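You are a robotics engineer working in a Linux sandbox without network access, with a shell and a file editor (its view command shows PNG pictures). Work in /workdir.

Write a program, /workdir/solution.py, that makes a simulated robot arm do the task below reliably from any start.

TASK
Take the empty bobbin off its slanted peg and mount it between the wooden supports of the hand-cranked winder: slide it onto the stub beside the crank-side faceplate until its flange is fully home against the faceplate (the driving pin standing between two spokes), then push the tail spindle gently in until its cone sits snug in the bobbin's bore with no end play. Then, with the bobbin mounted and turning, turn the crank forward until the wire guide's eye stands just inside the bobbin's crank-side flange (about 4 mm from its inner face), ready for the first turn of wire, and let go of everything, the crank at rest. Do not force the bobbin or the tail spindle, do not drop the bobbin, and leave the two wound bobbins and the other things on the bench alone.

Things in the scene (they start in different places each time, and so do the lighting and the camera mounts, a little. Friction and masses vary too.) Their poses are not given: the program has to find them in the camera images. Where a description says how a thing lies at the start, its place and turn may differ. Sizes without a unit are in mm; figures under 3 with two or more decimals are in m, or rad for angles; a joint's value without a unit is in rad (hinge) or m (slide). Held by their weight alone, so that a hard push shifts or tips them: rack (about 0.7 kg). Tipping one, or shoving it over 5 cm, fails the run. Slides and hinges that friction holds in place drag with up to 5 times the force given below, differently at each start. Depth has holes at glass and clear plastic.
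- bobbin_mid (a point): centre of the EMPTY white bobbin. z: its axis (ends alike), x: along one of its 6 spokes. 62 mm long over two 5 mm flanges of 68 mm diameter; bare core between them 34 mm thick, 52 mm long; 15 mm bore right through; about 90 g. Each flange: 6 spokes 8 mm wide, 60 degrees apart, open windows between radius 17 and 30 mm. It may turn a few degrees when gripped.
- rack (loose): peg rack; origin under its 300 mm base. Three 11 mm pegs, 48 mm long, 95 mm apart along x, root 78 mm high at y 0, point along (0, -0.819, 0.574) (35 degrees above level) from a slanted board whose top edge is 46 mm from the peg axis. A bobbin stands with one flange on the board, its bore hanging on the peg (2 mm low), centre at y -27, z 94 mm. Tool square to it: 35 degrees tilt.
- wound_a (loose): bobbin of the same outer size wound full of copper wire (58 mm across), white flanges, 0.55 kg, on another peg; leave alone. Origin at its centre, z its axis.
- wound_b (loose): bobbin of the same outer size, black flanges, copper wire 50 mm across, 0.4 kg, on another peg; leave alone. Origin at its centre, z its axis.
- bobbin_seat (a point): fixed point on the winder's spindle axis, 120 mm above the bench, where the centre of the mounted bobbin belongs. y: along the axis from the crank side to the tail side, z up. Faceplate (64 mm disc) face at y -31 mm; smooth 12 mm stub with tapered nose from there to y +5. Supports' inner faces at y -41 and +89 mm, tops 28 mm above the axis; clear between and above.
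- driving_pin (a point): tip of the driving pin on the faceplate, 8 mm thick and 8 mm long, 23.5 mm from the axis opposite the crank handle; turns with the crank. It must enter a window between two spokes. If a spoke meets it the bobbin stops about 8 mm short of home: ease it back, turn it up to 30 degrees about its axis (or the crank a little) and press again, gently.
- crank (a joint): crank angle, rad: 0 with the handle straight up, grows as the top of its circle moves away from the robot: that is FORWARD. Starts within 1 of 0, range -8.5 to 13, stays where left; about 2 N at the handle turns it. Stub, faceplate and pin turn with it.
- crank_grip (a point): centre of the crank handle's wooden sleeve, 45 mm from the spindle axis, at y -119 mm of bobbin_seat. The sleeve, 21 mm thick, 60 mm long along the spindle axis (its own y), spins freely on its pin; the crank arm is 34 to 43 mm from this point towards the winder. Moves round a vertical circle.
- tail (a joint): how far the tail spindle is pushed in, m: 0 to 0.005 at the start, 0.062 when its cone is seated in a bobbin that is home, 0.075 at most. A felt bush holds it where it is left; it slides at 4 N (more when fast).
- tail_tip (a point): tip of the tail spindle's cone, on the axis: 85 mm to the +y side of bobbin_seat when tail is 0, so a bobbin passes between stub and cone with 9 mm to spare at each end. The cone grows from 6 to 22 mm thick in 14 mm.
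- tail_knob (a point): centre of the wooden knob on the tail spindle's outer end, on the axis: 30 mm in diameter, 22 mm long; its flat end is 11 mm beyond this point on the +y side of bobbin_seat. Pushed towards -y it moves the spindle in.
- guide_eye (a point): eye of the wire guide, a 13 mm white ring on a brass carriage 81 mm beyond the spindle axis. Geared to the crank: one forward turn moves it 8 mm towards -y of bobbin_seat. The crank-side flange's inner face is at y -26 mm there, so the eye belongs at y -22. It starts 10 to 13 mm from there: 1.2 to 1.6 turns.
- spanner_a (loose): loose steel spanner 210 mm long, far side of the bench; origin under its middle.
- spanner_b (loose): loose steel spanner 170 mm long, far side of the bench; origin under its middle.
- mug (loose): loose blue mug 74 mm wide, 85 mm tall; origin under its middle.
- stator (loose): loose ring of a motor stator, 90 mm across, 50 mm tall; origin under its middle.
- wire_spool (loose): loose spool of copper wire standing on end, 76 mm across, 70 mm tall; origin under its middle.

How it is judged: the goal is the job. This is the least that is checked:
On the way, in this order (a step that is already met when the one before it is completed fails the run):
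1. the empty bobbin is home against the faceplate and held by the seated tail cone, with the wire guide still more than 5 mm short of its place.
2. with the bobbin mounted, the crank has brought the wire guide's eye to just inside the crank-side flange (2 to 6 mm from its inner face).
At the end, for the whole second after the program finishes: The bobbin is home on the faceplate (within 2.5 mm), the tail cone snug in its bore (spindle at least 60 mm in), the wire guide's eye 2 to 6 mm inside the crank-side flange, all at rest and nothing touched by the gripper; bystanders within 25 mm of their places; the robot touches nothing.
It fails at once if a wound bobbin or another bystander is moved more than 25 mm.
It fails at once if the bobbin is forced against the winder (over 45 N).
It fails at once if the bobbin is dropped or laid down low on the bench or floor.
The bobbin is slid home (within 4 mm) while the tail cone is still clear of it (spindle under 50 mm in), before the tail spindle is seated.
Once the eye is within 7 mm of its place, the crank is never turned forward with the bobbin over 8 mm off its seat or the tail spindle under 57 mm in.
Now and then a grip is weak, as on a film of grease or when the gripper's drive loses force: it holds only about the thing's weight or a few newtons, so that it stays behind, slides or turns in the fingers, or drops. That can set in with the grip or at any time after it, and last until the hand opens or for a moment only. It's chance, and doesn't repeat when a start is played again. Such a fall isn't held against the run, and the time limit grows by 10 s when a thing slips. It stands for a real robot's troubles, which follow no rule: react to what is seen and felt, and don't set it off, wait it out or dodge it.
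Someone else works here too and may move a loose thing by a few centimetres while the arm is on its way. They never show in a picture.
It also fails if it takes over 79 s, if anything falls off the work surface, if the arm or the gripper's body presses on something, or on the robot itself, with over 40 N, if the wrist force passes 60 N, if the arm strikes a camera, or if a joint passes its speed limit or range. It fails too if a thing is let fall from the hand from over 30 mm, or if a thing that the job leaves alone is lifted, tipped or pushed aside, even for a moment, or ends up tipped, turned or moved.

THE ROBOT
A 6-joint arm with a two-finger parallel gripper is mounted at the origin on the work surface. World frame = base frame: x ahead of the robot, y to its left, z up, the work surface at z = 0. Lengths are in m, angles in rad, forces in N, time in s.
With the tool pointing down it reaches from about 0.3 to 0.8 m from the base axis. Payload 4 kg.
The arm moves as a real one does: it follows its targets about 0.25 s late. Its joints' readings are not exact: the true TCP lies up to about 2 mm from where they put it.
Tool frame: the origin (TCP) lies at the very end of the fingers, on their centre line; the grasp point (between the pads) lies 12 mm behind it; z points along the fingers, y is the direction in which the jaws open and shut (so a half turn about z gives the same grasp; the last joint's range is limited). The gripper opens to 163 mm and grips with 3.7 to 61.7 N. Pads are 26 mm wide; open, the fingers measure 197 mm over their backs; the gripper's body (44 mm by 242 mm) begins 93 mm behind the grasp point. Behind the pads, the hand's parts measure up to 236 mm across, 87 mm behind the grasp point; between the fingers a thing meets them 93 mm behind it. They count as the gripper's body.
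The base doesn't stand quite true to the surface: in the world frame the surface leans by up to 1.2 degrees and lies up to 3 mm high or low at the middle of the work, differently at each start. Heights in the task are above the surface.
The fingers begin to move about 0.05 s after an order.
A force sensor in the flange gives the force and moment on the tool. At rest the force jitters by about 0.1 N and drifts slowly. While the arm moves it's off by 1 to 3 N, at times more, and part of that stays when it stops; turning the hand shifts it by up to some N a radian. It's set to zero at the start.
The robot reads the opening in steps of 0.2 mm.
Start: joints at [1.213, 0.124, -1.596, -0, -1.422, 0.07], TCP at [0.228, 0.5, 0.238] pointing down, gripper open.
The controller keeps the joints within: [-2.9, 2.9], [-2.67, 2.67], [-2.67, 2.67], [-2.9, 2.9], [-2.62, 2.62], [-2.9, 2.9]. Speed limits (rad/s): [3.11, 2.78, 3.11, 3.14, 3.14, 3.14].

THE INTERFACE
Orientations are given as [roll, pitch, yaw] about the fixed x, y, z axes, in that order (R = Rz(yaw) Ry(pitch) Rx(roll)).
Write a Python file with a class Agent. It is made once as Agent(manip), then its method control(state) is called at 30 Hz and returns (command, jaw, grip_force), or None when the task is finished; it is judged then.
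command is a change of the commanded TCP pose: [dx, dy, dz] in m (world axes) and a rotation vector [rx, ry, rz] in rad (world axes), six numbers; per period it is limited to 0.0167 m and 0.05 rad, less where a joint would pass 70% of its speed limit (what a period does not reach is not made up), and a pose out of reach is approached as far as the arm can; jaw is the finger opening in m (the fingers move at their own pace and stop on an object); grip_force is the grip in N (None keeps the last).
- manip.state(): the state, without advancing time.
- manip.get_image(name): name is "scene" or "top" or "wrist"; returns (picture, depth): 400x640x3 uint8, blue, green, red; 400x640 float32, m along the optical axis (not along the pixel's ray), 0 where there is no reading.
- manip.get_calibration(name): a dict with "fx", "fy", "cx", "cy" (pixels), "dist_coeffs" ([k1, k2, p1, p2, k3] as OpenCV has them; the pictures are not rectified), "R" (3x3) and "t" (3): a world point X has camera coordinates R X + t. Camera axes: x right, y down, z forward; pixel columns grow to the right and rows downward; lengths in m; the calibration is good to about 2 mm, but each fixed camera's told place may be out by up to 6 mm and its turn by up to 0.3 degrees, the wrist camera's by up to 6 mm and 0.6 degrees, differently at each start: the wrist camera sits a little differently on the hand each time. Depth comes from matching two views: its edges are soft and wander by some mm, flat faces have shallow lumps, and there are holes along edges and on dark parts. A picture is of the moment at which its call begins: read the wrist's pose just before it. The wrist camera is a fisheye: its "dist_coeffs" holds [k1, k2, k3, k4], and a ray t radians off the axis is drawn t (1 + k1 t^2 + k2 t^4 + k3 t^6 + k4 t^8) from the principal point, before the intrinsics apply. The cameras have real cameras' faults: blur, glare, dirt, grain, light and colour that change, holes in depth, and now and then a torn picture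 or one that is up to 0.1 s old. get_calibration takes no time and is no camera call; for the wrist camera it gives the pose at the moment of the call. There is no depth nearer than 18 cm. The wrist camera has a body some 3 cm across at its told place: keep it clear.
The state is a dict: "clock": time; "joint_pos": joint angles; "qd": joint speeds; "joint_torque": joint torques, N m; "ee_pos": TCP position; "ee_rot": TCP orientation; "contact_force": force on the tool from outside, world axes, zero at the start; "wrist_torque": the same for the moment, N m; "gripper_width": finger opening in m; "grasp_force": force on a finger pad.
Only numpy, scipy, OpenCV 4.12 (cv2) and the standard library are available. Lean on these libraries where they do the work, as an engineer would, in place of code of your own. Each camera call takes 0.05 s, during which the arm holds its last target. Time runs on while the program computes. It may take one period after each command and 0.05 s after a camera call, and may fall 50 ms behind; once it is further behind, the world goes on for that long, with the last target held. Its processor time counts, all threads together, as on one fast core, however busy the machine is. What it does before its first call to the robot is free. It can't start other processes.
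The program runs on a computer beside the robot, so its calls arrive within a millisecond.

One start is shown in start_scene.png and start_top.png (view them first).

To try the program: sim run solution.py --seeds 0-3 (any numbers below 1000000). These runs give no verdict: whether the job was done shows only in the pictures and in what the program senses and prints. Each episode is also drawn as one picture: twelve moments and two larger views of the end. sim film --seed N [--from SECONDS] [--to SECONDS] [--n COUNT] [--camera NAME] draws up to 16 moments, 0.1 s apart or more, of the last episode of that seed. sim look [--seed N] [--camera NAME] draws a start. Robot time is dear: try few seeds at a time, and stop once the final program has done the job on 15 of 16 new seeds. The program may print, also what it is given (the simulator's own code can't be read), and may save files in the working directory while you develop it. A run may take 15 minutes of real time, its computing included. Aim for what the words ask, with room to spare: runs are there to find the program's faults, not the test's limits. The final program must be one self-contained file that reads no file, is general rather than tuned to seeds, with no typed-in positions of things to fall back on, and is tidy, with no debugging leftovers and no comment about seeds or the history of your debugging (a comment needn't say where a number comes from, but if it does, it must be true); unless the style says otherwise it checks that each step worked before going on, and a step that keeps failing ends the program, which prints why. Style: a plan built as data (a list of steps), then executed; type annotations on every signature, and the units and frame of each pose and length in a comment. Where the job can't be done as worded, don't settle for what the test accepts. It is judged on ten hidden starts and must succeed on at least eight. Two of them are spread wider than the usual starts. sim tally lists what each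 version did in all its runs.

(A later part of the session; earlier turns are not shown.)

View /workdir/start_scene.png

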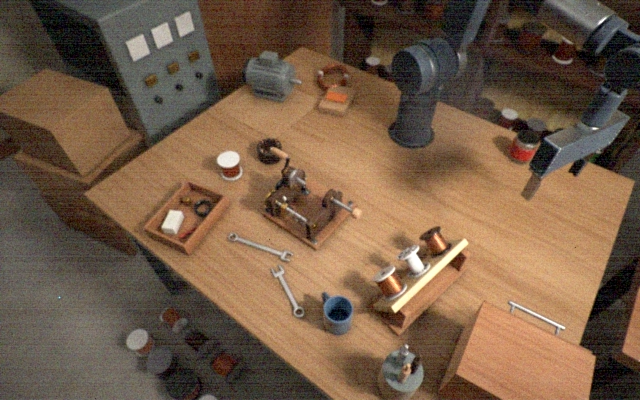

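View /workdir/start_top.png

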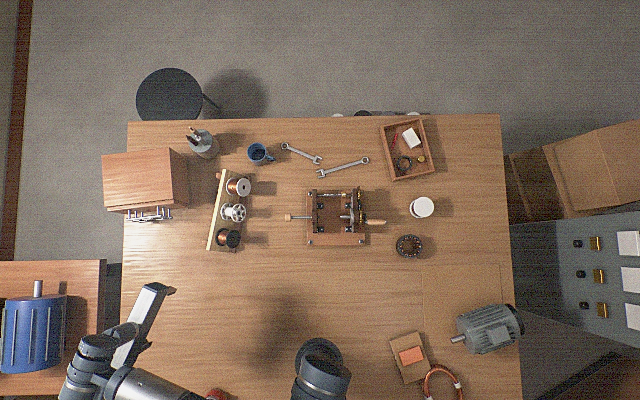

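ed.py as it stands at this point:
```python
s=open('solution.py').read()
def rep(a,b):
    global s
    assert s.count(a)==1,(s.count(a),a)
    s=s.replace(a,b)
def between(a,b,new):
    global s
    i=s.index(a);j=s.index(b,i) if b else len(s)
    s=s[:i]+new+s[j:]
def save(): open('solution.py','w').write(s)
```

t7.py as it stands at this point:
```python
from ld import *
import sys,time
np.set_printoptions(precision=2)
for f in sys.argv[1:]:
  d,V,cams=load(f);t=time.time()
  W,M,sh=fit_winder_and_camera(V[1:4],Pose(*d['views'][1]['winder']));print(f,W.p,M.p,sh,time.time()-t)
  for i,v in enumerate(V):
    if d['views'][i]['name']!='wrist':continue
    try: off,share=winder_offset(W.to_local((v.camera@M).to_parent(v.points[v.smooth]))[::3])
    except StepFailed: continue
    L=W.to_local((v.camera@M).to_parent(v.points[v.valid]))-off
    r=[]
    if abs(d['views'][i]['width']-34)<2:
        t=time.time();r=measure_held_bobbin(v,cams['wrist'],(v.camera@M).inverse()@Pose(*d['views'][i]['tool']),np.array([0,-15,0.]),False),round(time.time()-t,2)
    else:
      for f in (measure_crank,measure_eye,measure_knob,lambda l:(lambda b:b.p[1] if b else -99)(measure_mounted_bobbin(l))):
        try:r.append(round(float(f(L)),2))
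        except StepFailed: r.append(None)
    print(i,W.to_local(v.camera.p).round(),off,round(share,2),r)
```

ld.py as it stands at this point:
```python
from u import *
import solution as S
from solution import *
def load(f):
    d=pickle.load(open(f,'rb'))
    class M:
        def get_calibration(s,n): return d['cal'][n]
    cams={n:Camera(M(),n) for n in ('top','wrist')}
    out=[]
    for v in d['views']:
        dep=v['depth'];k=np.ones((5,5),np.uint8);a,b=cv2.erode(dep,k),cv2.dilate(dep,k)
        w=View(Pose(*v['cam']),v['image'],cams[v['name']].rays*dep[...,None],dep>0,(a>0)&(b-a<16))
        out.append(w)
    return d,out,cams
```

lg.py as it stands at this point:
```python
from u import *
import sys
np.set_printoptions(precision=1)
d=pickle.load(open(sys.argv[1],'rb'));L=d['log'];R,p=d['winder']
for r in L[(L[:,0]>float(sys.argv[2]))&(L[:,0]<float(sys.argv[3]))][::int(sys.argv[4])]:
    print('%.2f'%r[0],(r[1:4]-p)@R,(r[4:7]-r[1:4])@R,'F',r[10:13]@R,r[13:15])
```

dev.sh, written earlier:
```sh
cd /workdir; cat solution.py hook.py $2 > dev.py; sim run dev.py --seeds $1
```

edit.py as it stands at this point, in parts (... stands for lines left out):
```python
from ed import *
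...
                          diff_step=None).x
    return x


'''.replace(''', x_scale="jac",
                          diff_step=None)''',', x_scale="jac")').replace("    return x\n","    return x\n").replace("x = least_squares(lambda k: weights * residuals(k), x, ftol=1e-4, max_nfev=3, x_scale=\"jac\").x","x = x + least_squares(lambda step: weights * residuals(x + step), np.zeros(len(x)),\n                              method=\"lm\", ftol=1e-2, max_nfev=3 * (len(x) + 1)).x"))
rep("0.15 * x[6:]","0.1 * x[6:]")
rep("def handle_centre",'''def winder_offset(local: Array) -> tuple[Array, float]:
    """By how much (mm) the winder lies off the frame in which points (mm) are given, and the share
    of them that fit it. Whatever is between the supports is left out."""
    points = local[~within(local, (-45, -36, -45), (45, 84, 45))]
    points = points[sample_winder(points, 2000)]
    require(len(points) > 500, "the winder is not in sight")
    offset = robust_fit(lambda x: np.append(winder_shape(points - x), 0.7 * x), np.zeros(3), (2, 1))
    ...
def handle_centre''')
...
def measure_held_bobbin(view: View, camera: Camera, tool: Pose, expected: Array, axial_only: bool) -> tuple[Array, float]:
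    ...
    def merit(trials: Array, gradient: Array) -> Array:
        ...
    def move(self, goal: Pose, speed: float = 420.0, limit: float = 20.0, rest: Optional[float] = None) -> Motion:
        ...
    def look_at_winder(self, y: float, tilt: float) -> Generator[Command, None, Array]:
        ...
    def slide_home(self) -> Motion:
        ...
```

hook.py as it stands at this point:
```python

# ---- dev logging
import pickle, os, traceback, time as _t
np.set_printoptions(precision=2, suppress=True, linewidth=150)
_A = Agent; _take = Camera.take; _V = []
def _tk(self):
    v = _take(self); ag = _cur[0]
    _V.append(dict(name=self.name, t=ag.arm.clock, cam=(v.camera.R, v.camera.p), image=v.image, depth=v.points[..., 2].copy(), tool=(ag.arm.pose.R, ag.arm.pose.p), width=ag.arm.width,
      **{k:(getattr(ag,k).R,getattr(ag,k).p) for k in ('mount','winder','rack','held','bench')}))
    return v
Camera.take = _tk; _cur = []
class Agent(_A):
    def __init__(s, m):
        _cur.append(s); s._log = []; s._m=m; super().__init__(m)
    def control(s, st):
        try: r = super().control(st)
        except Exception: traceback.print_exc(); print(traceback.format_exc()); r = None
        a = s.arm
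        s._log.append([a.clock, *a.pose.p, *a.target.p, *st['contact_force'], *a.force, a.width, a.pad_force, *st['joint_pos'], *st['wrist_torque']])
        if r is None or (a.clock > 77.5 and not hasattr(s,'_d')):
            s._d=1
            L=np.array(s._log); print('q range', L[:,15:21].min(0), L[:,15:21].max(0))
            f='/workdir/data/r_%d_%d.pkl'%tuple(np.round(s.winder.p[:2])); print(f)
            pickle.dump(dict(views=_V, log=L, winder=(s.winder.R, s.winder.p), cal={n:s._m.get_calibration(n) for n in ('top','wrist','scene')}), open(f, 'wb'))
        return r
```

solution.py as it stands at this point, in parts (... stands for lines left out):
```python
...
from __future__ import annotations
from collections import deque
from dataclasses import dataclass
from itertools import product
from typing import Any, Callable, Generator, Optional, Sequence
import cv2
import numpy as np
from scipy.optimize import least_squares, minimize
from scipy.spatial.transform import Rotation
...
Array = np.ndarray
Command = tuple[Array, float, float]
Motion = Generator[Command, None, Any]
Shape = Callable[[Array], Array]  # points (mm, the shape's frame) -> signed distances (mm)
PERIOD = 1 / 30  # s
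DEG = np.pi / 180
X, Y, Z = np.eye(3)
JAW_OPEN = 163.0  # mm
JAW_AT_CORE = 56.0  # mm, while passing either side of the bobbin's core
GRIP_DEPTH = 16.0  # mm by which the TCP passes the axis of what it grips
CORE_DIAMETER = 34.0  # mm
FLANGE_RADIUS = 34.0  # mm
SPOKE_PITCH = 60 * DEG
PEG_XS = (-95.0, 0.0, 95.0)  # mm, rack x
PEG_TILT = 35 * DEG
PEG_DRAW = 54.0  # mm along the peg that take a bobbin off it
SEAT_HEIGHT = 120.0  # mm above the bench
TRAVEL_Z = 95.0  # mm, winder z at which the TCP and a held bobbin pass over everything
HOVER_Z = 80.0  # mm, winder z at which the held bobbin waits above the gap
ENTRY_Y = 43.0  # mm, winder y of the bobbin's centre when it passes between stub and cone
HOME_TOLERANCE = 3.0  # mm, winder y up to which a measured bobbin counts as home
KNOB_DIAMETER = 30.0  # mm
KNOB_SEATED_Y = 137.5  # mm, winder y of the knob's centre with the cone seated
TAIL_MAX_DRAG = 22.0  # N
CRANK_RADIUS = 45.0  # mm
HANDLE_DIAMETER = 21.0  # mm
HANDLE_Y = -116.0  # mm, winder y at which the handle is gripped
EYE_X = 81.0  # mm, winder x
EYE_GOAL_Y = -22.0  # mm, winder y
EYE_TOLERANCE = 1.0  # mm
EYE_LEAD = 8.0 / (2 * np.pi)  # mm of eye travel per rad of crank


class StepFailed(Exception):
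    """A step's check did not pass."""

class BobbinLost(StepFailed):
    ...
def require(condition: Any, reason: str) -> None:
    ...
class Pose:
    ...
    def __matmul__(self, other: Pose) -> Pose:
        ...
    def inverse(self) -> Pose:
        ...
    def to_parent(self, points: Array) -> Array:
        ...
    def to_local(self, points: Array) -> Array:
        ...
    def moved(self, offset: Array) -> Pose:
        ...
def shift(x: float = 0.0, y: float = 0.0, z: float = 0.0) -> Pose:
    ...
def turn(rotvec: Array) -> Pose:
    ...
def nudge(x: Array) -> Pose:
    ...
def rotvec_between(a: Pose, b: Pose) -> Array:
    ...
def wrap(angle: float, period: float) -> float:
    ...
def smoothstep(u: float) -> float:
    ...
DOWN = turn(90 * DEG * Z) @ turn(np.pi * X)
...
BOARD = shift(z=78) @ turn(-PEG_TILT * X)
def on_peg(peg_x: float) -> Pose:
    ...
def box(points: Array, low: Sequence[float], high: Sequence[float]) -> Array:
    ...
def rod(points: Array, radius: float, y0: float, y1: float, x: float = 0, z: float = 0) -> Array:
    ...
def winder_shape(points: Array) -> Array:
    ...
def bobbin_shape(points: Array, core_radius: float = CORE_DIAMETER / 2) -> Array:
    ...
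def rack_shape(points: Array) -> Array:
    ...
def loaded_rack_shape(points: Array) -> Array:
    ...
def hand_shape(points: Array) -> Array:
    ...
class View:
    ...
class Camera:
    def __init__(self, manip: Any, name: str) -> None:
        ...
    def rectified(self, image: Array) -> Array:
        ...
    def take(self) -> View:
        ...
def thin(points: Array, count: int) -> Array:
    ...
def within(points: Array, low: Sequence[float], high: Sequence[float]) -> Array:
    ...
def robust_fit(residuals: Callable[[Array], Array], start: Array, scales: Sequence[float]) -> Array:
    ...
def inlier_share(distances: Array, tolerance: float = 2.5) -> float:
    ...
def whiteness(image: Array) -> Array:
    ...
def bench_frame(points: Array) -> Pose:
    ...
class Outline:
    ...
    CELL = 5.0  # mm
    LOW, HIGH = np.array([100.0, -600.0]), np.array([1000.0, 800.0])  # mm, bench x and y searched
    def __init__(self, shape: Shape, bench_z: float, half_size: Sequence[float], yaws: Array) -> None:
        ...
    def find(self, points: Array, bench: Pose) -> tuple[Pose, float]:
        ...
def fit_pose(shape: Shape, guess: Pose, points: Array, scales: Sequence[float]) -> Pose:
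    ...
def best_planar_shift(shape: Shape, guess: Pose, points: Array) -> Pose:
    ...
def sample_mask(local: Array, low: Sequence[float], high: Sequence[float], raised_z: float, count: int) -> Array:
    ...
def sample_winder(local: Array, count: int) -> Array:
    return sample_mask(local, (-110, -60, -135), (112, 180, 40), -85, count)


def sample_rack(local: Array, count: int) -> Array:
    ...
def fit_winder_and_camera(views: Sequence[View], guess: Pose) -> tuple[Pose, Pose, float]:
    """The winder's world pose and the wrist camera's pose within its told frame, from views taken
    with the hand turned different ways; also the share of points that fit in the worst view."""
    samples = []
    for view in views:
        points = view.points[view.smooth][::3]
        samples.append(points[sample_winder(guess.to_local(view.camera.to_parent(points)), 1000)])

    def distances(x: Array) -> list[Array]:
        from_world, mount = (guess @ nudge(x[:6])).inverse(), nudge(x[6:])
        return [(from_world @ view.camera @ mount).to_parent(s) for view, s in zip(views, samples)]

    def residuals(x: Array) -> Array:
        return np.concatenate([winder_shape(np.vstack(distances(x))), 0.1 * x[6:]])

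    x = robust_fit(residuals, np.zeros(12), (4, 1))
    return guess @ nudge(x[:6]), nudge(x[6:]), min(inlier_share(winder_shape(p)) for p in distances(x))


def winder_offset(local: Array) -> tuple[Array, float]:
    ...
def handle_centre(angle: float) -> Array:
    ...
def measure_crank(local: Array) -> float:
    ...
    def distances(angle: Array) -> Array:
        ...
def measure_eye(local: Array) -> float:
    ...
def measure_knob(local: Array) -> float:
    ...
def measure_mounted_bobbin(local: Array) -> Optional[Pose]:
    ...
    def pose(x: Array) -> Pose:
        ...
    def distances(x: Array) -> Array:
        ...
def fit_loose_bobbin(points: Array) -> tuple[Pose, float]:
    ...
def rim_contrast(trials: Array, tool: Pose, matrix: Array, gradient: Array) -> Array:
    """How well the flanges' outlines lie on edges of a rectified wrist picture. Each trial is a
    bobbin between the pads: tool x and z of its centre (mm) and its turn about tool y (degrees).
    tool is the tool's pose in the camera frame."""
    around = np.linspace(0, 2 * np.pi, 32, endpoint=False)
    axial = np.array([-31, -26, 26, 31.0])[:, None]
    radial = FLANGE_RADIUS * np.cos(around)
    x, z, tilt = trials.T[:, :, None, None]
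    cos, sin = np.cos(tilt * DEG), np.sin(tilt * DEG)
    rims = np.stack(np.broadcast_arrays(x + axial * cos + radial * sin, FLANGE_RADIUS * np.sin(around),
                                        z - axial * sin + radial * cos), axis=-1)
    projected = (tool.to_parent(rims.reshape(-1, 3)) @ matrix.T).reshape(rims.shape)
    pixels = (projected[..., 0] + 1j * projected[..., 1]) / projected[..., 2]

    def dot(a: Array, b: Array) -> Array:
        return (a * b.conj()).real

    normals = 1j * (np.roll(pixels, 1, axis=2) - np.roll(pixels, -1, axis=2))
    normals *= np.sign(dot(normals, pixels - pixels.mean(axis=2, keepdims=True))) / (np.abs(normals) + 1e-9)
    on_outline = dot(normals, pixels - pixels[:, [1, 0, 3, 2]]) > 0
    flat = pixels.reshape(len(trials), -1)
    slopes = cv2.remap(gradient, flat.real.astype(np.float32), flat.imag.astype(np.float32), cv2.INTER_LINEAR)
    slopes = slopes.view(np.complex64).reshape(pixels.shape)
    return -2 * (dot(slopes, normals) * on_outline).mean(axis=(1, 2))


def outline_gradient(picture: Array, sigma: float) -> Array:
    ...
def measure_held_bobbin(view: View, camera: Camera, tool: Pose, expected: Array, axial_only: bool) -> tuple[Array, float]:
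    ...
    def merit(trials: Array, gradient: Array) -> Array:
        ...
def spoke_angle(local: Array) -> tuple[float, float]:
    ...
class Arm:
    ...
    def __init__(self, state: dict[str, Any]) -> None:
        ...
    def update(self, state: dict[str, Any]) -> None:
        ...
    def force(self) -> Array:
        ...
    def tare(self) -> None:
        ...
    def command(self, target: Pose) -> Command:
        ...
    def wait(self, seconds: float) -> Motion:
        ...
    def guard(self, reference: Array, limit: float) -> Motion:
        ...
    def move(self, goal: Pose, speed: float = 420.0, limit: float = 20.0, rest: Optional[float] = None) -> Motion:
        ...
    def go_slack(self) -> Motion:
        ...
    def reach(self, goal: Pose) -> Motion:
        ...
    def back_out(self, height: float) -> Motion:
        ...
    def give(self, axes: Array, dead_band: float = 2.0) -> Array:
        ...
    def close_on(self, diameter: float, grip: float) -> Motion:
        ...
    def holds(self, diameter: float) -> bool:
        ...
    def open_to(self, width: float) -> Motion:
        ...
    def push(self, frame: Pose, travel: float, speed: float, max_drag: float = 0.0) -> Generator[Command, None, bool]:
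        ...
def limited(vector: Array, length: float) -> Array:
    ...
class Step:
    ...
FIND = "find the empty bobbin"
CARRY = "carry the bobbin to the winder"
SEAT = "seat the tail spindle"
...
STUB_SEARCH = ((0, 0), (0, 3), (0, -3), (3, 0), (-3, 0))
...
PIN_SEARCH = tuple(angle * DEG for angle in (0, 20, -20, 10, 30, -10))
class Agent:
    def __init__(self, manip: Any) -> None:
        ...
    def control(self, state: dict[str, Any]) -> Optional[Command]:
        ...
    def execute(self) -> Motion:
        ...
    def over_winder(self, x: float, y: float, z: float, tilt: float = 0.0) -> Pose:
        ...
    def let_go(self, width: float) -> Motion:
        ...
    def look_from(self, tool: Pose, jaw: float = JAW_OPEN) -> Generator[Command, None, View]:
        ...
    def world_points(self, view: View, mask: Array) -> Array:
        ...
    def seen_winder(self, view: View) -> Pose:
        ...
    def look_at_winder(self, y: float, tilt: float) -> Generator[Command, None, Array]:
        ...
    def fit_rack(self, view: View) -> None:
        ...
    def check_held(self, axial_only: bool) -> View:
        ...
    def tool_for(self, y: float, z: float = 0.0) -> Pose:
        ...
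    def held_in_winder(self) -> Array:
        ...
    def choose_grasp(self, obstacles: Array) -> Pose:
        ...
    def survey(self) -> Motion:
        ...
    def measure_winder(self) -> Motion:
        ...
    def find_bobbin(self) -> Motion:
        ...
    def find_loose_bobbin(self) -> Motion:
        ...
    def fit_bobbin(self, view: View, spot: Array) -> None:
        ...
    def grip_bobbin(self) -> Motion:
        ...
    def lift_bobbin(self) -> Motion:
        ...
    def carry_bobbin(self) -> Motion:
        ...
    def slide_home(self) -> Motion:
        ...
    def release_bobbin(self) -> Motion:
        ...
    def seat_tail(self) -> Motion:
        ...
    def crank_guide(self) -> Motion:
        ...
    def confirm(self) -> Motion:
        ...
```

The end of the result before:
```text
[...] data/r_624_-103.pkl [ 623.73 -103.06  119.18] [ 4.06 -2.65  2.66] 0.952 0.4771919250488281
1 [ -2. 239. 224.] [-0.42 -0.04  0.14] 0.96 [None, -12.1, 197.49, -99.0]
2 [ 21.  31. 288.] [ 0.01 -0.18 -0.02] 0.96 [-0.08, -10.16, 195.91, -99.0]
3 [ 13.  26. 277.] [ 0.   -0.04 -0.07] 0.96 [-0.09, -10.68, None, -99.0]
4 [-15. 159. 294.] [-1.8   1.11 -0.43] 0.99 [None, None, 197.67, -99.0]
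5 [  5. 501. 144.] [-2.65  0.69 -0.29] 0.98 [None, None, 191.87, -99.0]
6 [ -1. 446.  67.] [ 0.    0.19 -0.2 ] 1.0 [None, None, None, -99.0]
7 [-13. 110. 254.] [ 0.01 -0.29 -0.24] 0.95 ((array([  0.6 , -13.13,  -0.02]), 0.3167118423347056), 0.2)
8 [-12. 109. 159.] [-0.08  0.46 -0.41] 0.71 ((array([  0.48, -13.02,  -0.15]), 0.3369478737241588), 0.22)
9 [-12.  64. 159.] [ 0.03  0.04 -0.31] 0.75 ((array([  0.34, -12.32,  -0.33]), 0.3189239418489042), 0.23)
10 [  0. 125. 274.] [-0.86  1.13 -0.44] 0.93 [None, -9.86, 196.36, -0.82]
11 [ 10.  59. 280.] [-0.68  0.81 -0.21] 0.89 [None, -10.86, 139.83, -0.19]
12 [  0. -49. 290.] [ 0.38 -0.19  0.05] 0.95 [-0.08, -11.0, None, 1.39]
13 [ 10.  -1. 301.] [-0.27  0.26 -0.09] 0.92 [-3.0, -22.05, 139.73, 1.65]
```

```bash
cd /workdir; cat > edit.py <<'E'
from ed import *
rep("KNOB_SEATED_Y = 137.5","KNOB_SEATED_Y = 135.5")
rep("EYE_TOLERANCE = 1.0","EYE_TOLERANCE = 1.2")
rep("radial = FLANGE_RADIUS * np.cos(around)","radius = FLANGE_RADIUS - 0.4  # as the rim's edge shows in pictures\n    radial = radius * np.cos(around)")
rep("FLANGE_RADIUS * np.sin(around)","radius * np.sin(around)")
rep("(-110, -60, -135), (112, 180, 40)","(-110, -55, -135), (112, 175, 40)")
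between("    samples = []\n","def winder_offset",'''    clouds = [view.points[view.smooth][::3] for view in views]

    def in_winder(x: Array, points: Sequence[Array]) -> list[Array]:
        from_world, mount = (guess @ nudge(x[:6])).inverse(), nudge(x[6:])
        return [(from_world @ view.camera @ mount).to_parent(p) for view, p in zip(views, points)]

    def residuals(x: Array) -> Array:
        return np.concatenate([winder_shape(np.vstack(in_winder(x, samples))), 0.1 * x[6:]])

    x = np.zeros(12)
    for scales, count in (((6, 2), 400), ((1,), 1500)):
        samples = [cloud[sample_winder(local, count)] for cloud, local in zip(clouds, in_winder(x, clouds))]
        x = robust_fit(residuals, x, scales)
    share = min(inlier_share(winder_shape(local)) for local in in_winder(x, samples))
    return guess @ nudge(x[:6]), nudge(x[6:]), share


''')
save()
s=open('hook.py').read()
i=s.index("        if r is None or")
s=s[:i]+'''        if not hasattr(s,'_f'): s._f='/workdir/data/r_%d_%d.pkl'%tuple(np.round(s.winder.p[:2])); print(s._f); s._n=0
        if r is None or len(s._log)%150==0 or (np.linalg.norm(st['contact_force'])>42 and len(s._log)>s._n+10):
            L=np.array(s._log); s._n=len(s._log)
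            if r is None: print('q range', L[:,15:21].min(0), L[:,15:21].max(0))
            pickle.dump(dict(views=_V, log=L, winder=(s.winder.R, s.winder.p), cal={n:s._m.get_calibration(n) for n in ('top','wrist','scene')}), open(s._f, 'wb'))
        return r
'''
open('hook.py','w').write(s)
E
python3 edit.py; OMP_NUM_THREADS=1 python3 t7.py data/r_* | grep pkl; mkdir -p old; mv data/r_* old; time bash dev.sh 3-5
```

```text
data/r_445_-59.pkl [443.25 -57.5  118.01] [-1.59  3.73  0.98] 0.9266666666666666 0.439725399017334
data/r_516_-152.pkl [ 514.65 -151.05  114.03] [-0.03 -0.75  5.32] 0.9406666666666667 0.45795273780822754
data/r_538_-81.pkl [537.44 -79.68 122.89] [-2.01 -1.89  6.65] 0.94 0.34665584564208984
data/r_624_-103.pkl [ 623.68 -103.1   119.16] [ 4.18 -2.69  2.71] 0.9573333333333334 0.3801407814025879
seed 3: ran (60.04 s, 0.11 s of it while the program computed)
  peaks (forces smoothed over 0.04 s; joint_speed as a share of its limit): {'wrist_N': 18.39, 'joint_speed': 0.51}
  printed:
    survey [ 520.42 -157.71  119.14] 25.39012908935547 [402.44 392.49  -1.91] 15.216605186462402
      0.0 s  done: survey the bench
    /workdir/data/r_520_-158.pkl
    winder [ 513.81 -150.28  115.96] [ 0.25 -1.2   1.23] [-1.46 -1.01  3.29] 0.9533333333333334
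    crank 0.45033610530512697
      8.1 s  done: measure the winder
    rack [402.74 390.4   -3.09] [ 0.31 -1.2   2.83] 0.9391666666666667
    {-95.0: (-0.5232230225711435, 0.7316730471681971), 0.0: (0.5137048294330057, 0.005082593002631696), 95.0: (-0.4362698551206286, 0.01216361210417989)}
     10.5 s  done: find the empty bobbin
    grasp -1.4349248367123986 0 55.9248259788001
    rack [404.97 389.54  -2.52] [-0.06 -1.31  2.86] 0.7325
    grasp -1.5819285339664875 0 18.836371637979063
     14.8 s  done: grip the bobbin
     16.5 s  done: lift the bobbin out
    held [  1.2  -15.05   0.61] 0.31487686435701495 [1.23 0.05 0.67]
    offset [-0.41  0.38  0.08] 0.947
     20.3 s  done: carry the bobbin to the winder
    push 43.680079740601464 42.422040362559514 8.53488693926339 0.0 True
    held [  1.07 -15.1   -0.06] 0.3014289950459447 [1.1 0.  0. ]
    stopped at [-0.38 -1.3  -1.22] [0.71 0.01 0.17]
     24.3 s  done: slide the bobbin home
    offset [-0.35  0.03  0.  ] 0.958
    bobbin [ 0.   -0.09 -1.98]
    knob 196.6076570689126
     26.8 s  done: let go of the bobbin
    push 61.50731984478209 61.1076570689126 15.079183928985499 8.459917255073655 True
    offset [-0.18  0.26  0.04] 0.9005
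    knob 134.78373687327667
     36.0 s  done: seat the tail spindle
    offset [-0.25 -0.22 -0.12] 0.956
    crank 0.4461346554005714 eye -11.47256308044421 -10.904526794911408
     46.8 s  done: crank the guide to its place
    offset [-0.13 -0.31 -0.05] 0.92
    final [ 0.    1.37 -0.38] 134.8922121488624 -20.757969641123722
     49.0 s  failed to confirm the set-up: the eye is at y = -20.8 mm
     49.0 s  done: seat the tail spindle
    offset [-0.04 -0.12 -0.1 ] 0.9545
    crank 2.3724816223330443 eye -21.842107943536803 -18.821370522824935
     50.0 s  done: crank the guide to its place
    offset [-0.24 -0.27 -0.14] 0.93
    final [ 0.    1.26 -0.3 ] 135.4155681769869 -20.795554144884026
     51.0 s  failed to confirm the set-up: the eye is at y = -20.8 mm
     51.0 s  done: seat the tail spindle
    offset [-0.04 -0.22 -0.1 ] 0.9565
    crank 2.376263679190593 eye -21.380523087659654 -18.35497020259632
     56.5 s  done: crank the guide to its place
    offset [-0.35 -0.19 -0.08] 0.9245
    final [ 0.    1.4  -0.38] 135.29235282424753 -21.553953496897762
     58.7 s  done: confirm the set-up
    q range [-0.56 -0.21 -1.97 -0.52 -1.78 -2.16] [ 1.21  0.59 -1.19  0.45 -1.07  0.07]
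seed 4: ran (49.96 s, 0.29 s of it while the program computed)
  peaks (forces smoothed over 0.04 s; joint_speed as a share of its limit): {'wrist_N': 23.44, 'joint_speed': 0.59}
  printed:
    survey [518.87 -56.94 116.17] 23.680213928222656 [477.46 392.48  -5.49] 14.526041984558105
      0.0 s  done: survey the bench
    /workdir/data/r_519_-57.pkl
    winder [521.65 -56.82 124.26] [-0.33  0.57 -6.63] [-0.57  1.67 -3.61] 0.9493333333333334
    crank -0.03806131285679128
      7.9 s  done: measure the winder
    rack [476.95 380.83   3.04] [-0.37  0.51 -8.28] 0.9433333333333334
    {-95.0: (-0.0003650462932193325, 0.006012671823663693), 0.0: (-0.11083175715905806, 0.02049140183777303), 95.0: (0.5090392506736158, 0.8543723249958838)}
      9.8 s  done: find the empty bobbin
    grasp -0.2045750695431927 0 1.7163548707759109
    rack [475.68 379.42   3.7 ] [-0.46  0.63 -8.31] 0.7333333333333333
    grasp -0.054678565304568015 0 5.0379495144377735
     14.0 s  done: grip the bobbin
     15.8 s  done: lift the bobbin out
    held [  1.18 -15.84   0.38] 0.3553350836129982 [ 1.25 -0.64  0.41]
    offset [-0.09 -0.37  0.03] 0.951
     18.9 s  done: carry the bobbin to the winder
    push 47.44062952870902 43.19895040790773 1.662692943393891 0.0 False
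    held [  5.72 -15.19  -0.04] 0.3490823314255378 [5.8 0.  0. ]
    The bobbin has slipped by 6 mm and 0 degrees.
    stopped at [-0.36  0.8  -1.11] [ 0.24 -0.02  0.58]
     23.1 s  done: slide the bobbin home
    offset [-0.31 -0.15 -0.15] 0.942
    bobbin [ 0.   -0.66 -1.75]
    knob 195.92288926148137
     25.3 s  done: let go of the bobbin
    push 61.457098639590555 60.42288926148137 18.813969878579748 12.70038636351541 True
    offset [-0.16 -0.42 -0.06] 0.8715
    knob 135.04481786674268
     34.7 s  done: seat the tail spindle
    offset [-0.59 -0.25 -0.18] 0.957
    crank -0.04403002325942137 eye -9.698475640782645 -9.754536407552148
     46.3 s  done: crank the guide to its place
    offset [-0.37 -0.24 -0.15] 0.9245
    final [ 0.    1.21 -0.3 ] 135.3777473877314 -22.733353519016305
     48.6 s  done: confirm the set-up
    q range [-0.41 -0.2  -1.98 -0.45 -2.   -1.91] [ 1.21  1.12 -0.52  0.47 -1.08  0.2 ]
seed 5: ran (48.85 s, 0.25 s of it while the program computed)
  peaks (forces smoothed over 0.04 s; joint_speed as a share of its limit): {'wrist_N': 18.24, 'joint_speed': 0.63}
  printed:
    survey [442.51 -59.   115.92] 25.017194747924805 [502.5  247.48  -0.24] 12.750675201416016
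      0.0 s  done: survey the bench
    /workdir/data/r_443_-59.pkl
    winder [443.17 -57.42 118.7 ] [ 0.94  0.03 -3.34] [-2.02  3.62  0.39] 0.9506666666666667
    crank 0.4083790317760882
      7.7 s  done: measure the winder
    rack [501.26 240.53   4.17] [  0.83   0.44 -33.94] 0.9383333333333334
    {-95.0: (0.4633423629270979, 0.06767963443143074), 0.0: (0.37354281532707617, 0.006473005035657037), 95.0: (-0.5151422553773601, 0.7472176057210976)}
      9.5 s  done: find the empty bobbin
    grasp 1.0117508808081506 0 60.04636000461471
    rack [498.94 239.36   4.27] [  0.66   0.64 -34.  ] 0.7408333333333333
    grasp 1.260564853812896 0 19.301104606942282
     13.8 s  done: grip the bobbin
     15.6 s  done: lift the bobbin out
    held [  1.12 -14.65   0.37] 0.3425792998270863 [ 1.31 -0.12  0.49]
    offset [-0.51  1.53 -0.2 ] 0.947
     18.6 s  done: carry the bobbin to the winder
    push 46.085790216208295 43.448379994484675 7.4944230738407684 0.0 True
    held [  1.11 -14.53  -0.12] 0.3516150083674086 [1.31 0.   0.  ]
    stopped at [-0.74 -2.67 -1.16] [-2.64  0.14  0.84]
     22.7 s  done: slide the bobbin home
    offset [-0.16  0.39 -0.12] 0.948
    bobbin [ 0.    0.08 -1.99]
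    knob 194.78065368658054
     25.1 s  done: let go of the bobbin
    push 60.35087434352709 59.280653686580536 15.143225424389573 9.096624855276103 True
    offset [-0.24  0.36 -0.07] 0.864
    knob 134.42613472727288
     34.4 s  done: seat the tail spindle
    offset [-0.45 -0.24 -0.14] 0.9515
    crank 0.41239861986006215 eye -11.24726094050758 -10.722178709507546
     45.2 s  done: crank the guide to its place
    offset [-0.49 -0.04 -0.13] 0.9225
    final [ 0.    1.39 -0.34] 135.6833535518926 -21.743555962530216
     47.5 s  done: confirm the set-up
    q range [-0.49 -0.55 -2.23 -0.44 -1.93 -2.05] [ 1.21  0.9  -0.85  0.48 -1.05  0.09]
seed 3 drawn, picture: /workdir/pics/film_10_3.png
seed 4 drawn, picture: /workdir/pics/film_10_4.png
seed 5 drawn, picture: /workdir/pics/film_10_5.png
3 run

real	5m31.295s
user	0m0.075s
sys	0m0.019s
```

```bash
cd /workdir; cat > t8.py <<'E'
from ld import *
import sys,glob
np.set_printoptions(precision=2)
o=[]
for f in glob.glob('data/r_*')+['old/r_538_-81.pkl','old/r_624_-103.pkl']:
  d,V,cams=load(f);W,M,sh=fit_winder_and_camera(V[1:4],Pose(*d['views'][1]['winder']));print(f);row=[]
  for i,v in enumerate(V):
    if i<7 or abs(W.to_local(v.camera.p)[1]+14)>16:continue
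    off,share=winder_offset(W.to_local((v.camera@M).to_parent(v.points[v.smooth]))[::3])
    C=(W@shift(*off)).inverse()@v.camera@M
    L=C.to_parent(v.points[v.valid]);e=measure_eye(L)
    try:c=measure_crank(L)
    except: c=np.nan
    xs,ys=np.arange(55,115,.25),np.arange(-20,20.01,.25)+e
    G=np.stack(np.broadcast_arrays(xs[None],ys[::-1,None],-30.),-1)
    cam=cams['wrist'];px=cv2.fisheye.projectPoints(C.to_local(G).reshape(-1,1,3),np.zeros(3),np.zeros(3),cam.matrix,cam.distortion)[0].reshape(len(ys),len(xs),2).astype(np.float32)
    im=cv2.remap(v.image,px,None,cv2.INTER_LINEAR);l=np.log(im.astype(np.float32)+25)@np.float32([-1,1.5,-.5])
    prof=l[::-1,(xs>75)&(xs<94)].mean(1);g=cv2.GaussianBlur(np.gradient(prof)[None],(0,0),2)[0]
    sc=g[:-64]-g[64:];k=sc.argmax();y=ys[k+32]
    n=lambda y:y+EYE_LEAD*(c if y>-17 else 9+wrap(c-9,2*np.pi))
    print(i,off,np.array([c,e,y,n(e),n(y),sc.max()*100,ys[g.argmin()]-ys[g.argmax()]]))
    if len(row)<3: row.append(np.hstack([im,cm(l,-.2,.6)]))
  while len(row)<3: row.append(row[0]*0)
  o.append(np.hstack(row))
cv2.imwrite('m.png',np.vstack(o))
E
OMP_NUM_THREADS=1 python3 t8.py; python3 lg.py data/r_520_-158.pkl 19.8 24.5 6;python3 lg.py data/r_443_-59.pkl 18.2 23 6; python3 lg.py data/r_519_-57.pkl 13.5 15.5 3
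```

View /workdir/m.png

```text
data/r_520_-158.pkl
10 [-0.25 -0.22 -0.12] [  0.45 -11.47 -10.72 -10.9  -10.15   2.23  17.25]
11 [-0.13 -0.31 -0.05] [  2.37 -20.76 -20.51  -9.74  -9.49   2.26  17.25]
12 [-0.04 -0.12 -0.1 ] [  2.37 -21.84 -20.84 -10.82  -9.82   2.49  17.25]
13 [-0.24 -0.27 -0.14] [  2.37 -20.8  -20.55  -9.78  -9.53   2.18  17.25]
14 [-0.04 -0.22 -0.1 ] [  2.38 -21.38 -20.88 -10.35  -9.85   2.35  17.25]
15 [-0.35 -0.19 -0.08] [  2.85 -21.55 -21.3   -9.93  -9.68   2.68  17.25]
data/r_519_-57.pkl
10 [-0.59 -0.25 -0.18] [ -0.04  -9.7  -12.2   -9.75 -12.25   2.66  14.5 ]
11 [-0.37 -0.24 -0.15] [ -3.01 -22.73 -22.48 -10.56 -10.31   2.47  17.25]
data/r_443_-59.pkl
10 [-0.45 -0.24 -0.14] [  0.41 -11.25 -10.75 -10.72 -10.22   2.66  17.  ]
11 [-0.49 -0.04 -0.13] [  2.51 -21.74 -20.99 -10.55  -9.8    3.12  16.75]
old/r_538_-81.pkl
11 [ 0.33  0.16 -0.04] [  0.79 -12.11 -12.36 -11.1  -11.35   2.13  15.25]
12 [-0.26 -0.03 -0.16] [ -3.13 -22.56 -22.06 -10.54 -10.04   2.16  15.5 ]
13 [ 0.22 -0.06 -0.05] [ -3.13 -22.45 -22.45 -10.43 -10.43   1.51  14.75]
14 [-0.22 -0.03 -0.14] [ -2.72 -22.39 -22.64  -9.85 -10.1    2.17  15.5 ]
15 [ 0.17 -0.11 -0.03] [ -2.72 -23.22 -23.22 -10.68 -10.68   1.94  15.5 ]
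16 [-0.1  -0.14 -0.13] [ -2.71 -22.81 -22.31 -10.26  -9.76   2.5   16.  ]
old/r_624_-103.pkl
13 [-0.1   0.29 -0.11] [ -3.   -21.97 -22.47  -9.78 -10.28   2.5   15.5 ]
19.82 [-7.3 43.   2. ] [  0.4   0.4 -15.5] F [ 0.9 -0.8 -1. ] [33.6 35. ]
20.02 [-7.3 42.9 -9.8] [ 0.4  0.5 -3.7] F [-0.2 -0.  -0.7] [33.6 35. ]
20.23 [ -6.7  42.8 -11.7] [-0.3  0.6 -1.8] F [-0.  -0.4 -0.6] [33.6 35. ]
20.43 [ -6.9  42.9 -12.7] [-0.4  1.1 -2.1] F [-0.1  0.2 -0.2] [33.6 35. ]
20.62 [ -7.2  43.1 -13.9] [-0.1 -2.1 -1. ] F [ 0.4 -0.1  0.1] [33.6 35. ]
20.82 [ -7.3  43.1 -14.7] [ 0.  -5.7 -0.2] F [ 0.  -0.3  0.1] [33.6 35. ]
21.02 [ -8.1  41.4 -15.6] [ 0.8 -7.5  0.7] F [0.3 0.4 0.2] [33.6 35. ]
21.23 [ -8.4  36.2 -15.6] [ 1.1 -6.   0.7] F [0.3 0.3 0.1] [33.6 35. ]
21.43 [ -7.3  31.8 -14.9] [ 0.1 -5.2 -0.1] F [ 0.4  0.2 -0. ] [33.6 35. ]
21.62 [ -7.2  28.  -14.8] [-0.1 -5.  -0.1] F [-0.1  0.3  0.1] [33.6 35. ]
21.82 [ -7.   24.3 -14.8] [-0.2 -4.9 -0.2] F [0.3 0.4 0.3] [33.6 35. ]
22.02 [ -6.9  20.7 -14.8] [-0.3 -4.9 -0.1] F [ 0.1  0.5 -0.4] [33.6 35. ]
22.23 [ -6.8  17.1 -14.8] [-0.4 -4.8 -0.1] F [ 0.2  0.2 -0.1] [33.6 35. ]
22.43 [ -7.   13.5 -14.7] [-0.2 -3.9 -0.2] F [-0.1  0.6  0.1] [33.6 35. ]
22.62 [ -7.1  10.6 -14.7] [-0.1 -2.6 -0.2] F [ 0.2  0.2 -0. ] [33.6 35. ]
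22.82 [ -7.2   8.7 -14.6] [-0.1 -2.3 -0.3] F [0.4 0.6 0. ] [33.6 35. ]
23.02 [ -7.2   7.1 -14.6] [-0.1 -2.3 -0.3] F [0.7 0.3 0. ] [33.6 35. ]
23.23 [ -7.2   5.4 -14.6] [-0.1 -2.2 -0.3] F [ 0.6  0.7 -0.2] [33.6 35. ]
23.43 [ -7.2   3.8 -14.6] [-0.  -2.2 -0.3] F [ 0.6  0.1 -0.2] [33.6 35. ]
23.62 [ -7.2   2.2 -14.6] [-0.  -2.2 -0.3] F [ 0.4  0.5 -0.3] [33.6 35. ]
23.82 [ -7.2   0.6 -14.6] [-0.  -2.2 -0.3] F [0.1 0.6 0.1] [33.6 35. ]
24.02 [ -7.3  -0.8 -14.7] [ 0.  -2.4 -0.3] F [ 0.3  2.9 -0.1] [33.6 35. ]
24.23 [ -7.4  -0.8 -14.7] [0. 0. 0.] F [ 0.7 12.9 -0.1] [33.6 35. ]
24.48 [ -7.4  -1.1 -14.6] [ 0.   0.3 -0.1] F [0.4 4.4 0.9] [38.  0.]
18.23 [-6.5 44.6 -8.4] [ 0.2  0.1 -5.2] F [-0.9 -2.4  1. ] [33.6 35. ]
18.43 [ -5.7  45.2 -11.1] [-0.6 -0.4 -2.4] F [-0.6 -2.1  1.3] [33.6 35. ]
18.63 [ -5.9  45.2 -12.1] [-0.7 -0.7 -2.2] F [-0.2  0.2  0.1] [33.6 35. ]
18.83 [ -6.1  45.2 -13.1] [-0.7 -2.7 -2.1] F [-0.1 -0.2 -0.1] [33.6 35. ]
19.03 [ -6.7  45.1 -14.2] [-0.1 -6.3 -1. ] F [ 0.   0.1 -0.1] [33.6 35. ]
19.23 [ -6.7  42.7 -14.5] [-0.1 -7.4 -0.8] F [-0.1  0.4 -0.2] [33.6 35. ]
19.43 [ -6.7  37.7 -14.4] [-0.1 -6.1 -0.8] F [ 0.4  0.2 -0.3] [33.6 35. ]
19.63 [ -6.6  33.6 -14.4] [-0.2 -5.6 -0.8] F [ 0.5  0.6 -0.5] [33.6 35. ]
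19.83 [ -6.6  29.9 -14.4] [-0.2 -5.4 -0.8] F [ 0.3  0.6 -0.5] [33.6 35. ]
20.03 [ -6.6  26.2 -14.4] [-0.2 -5.4 -0.8] F [ 0.2  0.2 -0.5] [33.6 35. ]
20.23 [ -6.6  22.6 -14.4] [-0.2 -5.3 -0.8] F [ 0.1  0.4 -0.5] [33.6 35. ]
20.43 [ -6.6  19.  -14.4] [-0.2 -5.3 -0.8] F [ 0.1  0.2 -0.7] [33.6 35. ]
20.63 [ -6.7  15.4 -14.5] [-0.1 -4.7 -0.8] F [ 0.3  0.3 -0.4] [33.6 35. ]
20.83 [ -6.8  12.3 -14.5] [-0.  -3.1 -0.7] F [-0.1  0.2 -0.5] [33.6 35. ]
21.03 [ -6.8  10.3 -14.5] [ 0.  -2.8 -0.7] F [ 0.1  0.2 -0.3] [33.6 35. ]
21.23 [ -6.9   8.6 -14.6] [ 0.1 -2.7 -0.7] F [ 0.7 -0.  -0.3] [33.6 35. ]
21.43 [ -7.    7.  -14.6] [ 0.2 -2.6 -0.6] F [ 0.5  0.6 -0.3] [33.6 35. ]
21.63 [ -7.    5.4 -14.7] [ 0.2 -2.6 -0.6] F [ 0.3  0.3 -0.4] [33.6 35. ]
21.83 [ -7.1   3.8 -14.7] [ 0.3 -2.6 -0.5] F [ 0.4  0.6 -0.6] [33.6 35. ]
22.03 [ -7.2   2.2 -14.8] [ 0.4 -2.6 -0.5] F [ 0.3  0.2 -0.5] [33.6 35. ]
22.23 [ -7.3   0.6 -14.8] [ 0.5 -2.6 -0.4] F [ 0.4  0.7 -0.9] [33.6 35. ]
22.43 [ -7.   -0.8 -14.6] [ 0.2 -2.8 -0.6] F [-0.3  3.7 -0.6] [33.6 35. ]
22.63 [ -7.   -0.9 -14.7] [0. 0. 0.] F [-2.6 14.5  0.9] [33.6 35. ]
22.88 [ -7.   -1.1 -14.7] [-0.   0.2  0. ] F [-0.   0.1  0.3] [43.2  0. ]
13.53 [ -0.4 390.8 -37.5] [-0.1 -0.4 -0.5] F [-0.1 -0.2 -0. ] [55.2  0. ]
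13.62 [ -0.4 390.6 -37.6] [-0.1 -0.3 -0.4] F [-0.1 -0.1 -0. ] [40.8  0. ]
13.72 [ -0.4 390.6 -37.6] [-0.1 -0.2 -0.4] F [-0.1  0.2  0.3] [33.9  8. ]
13.82 [ -0.4 390.6 -37.6] [0. 0. 0.] F [-0.1  0.5  0.3] [33.6 35. ]
13.93 [ -0.4 390.6 -37.6] [0. 0. 0.] F [ 0.4 -0.2  0.2] [33.9 14.3]
14.03 [ -0.4 390.6 -37.6] [0.  0.1 0.1] F [ 0.3 -0.  -0. ] [33.9 13.5]
14.12 [ -0.4 390.6 -37.6] [0.  0.7 0.9] F [ 0.2 -0.1 -0. ] [33.9 13.5]
14.22 [ -0.4 390.6 -37.6] [0.  0.7 1.4] F [ 0.5 -0.1 -0. ] [33.9 13.5]
14.32 [ -0.4 390.6 -37.6] [-0.1 -1.7  3.1] F [ 0.4 -0.1 -0. ] [33.9 13.5]
14.43 [ -0.6 390.4 -37.4] [ 0.  -6.2  6.3] F [ 0.1  0.1 -0.9] [33.9 13.5]
14.53 [ -0.2 390.1 -35.6] [ -0.7 -12.2   9. ] F [-0.1 -0.3 -1.2] [33.9 13.5]
14.62 [ -0.6 387.  -32.2] [ -0.4 -16.1  10.7] F [ 0.1 -0.1 -1.2] [33.9 13.5]
14.72 [ -1.7 381.5 -28.5] [  0.4 -17.8  12.3] F [-0.1 -0.2 -1.8] [33.9 13.5]
14.82 [ -1.7 375.1 -23.8] [  0.3 -18.   12.4] F [ 0.  -0.6 -1.8] [33.9 13.5]
14.93 [ -1.5 368.4 -18.6] [ -0.1 -16.6  11. ] F [ 0.2 -0.5 -2.1] [33.9 13.5]
15.03 [ -1.4 362.  -13.8] [ -0.3 -13.4   8.5] F [-0.2 -0.5 -1.7] [33.9 13.5]
15.12 [ -1.5 356.3  -9.7] [-0.3 -8.4  5.7] F [-0.  -0.8 -1.9] [33.9 13.5]
15.22 [ -1.6 352.2  -6.8] [-0.3 -4.4 12.7] F [ 0.  -0.4 -1.9] [33.9 13.5]
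15.32 [ -1.5 350.1  -4.3] [-0.5 -2.4 28.3] F [ 0.1 -0.7 -1.9] [33.9 13.5]
15.43 [ -1.9 348.7   1.4] [-0.3 -1.1 44.7] F [ 0.3 -0.5 -2.1] [33.9 13.5]
```

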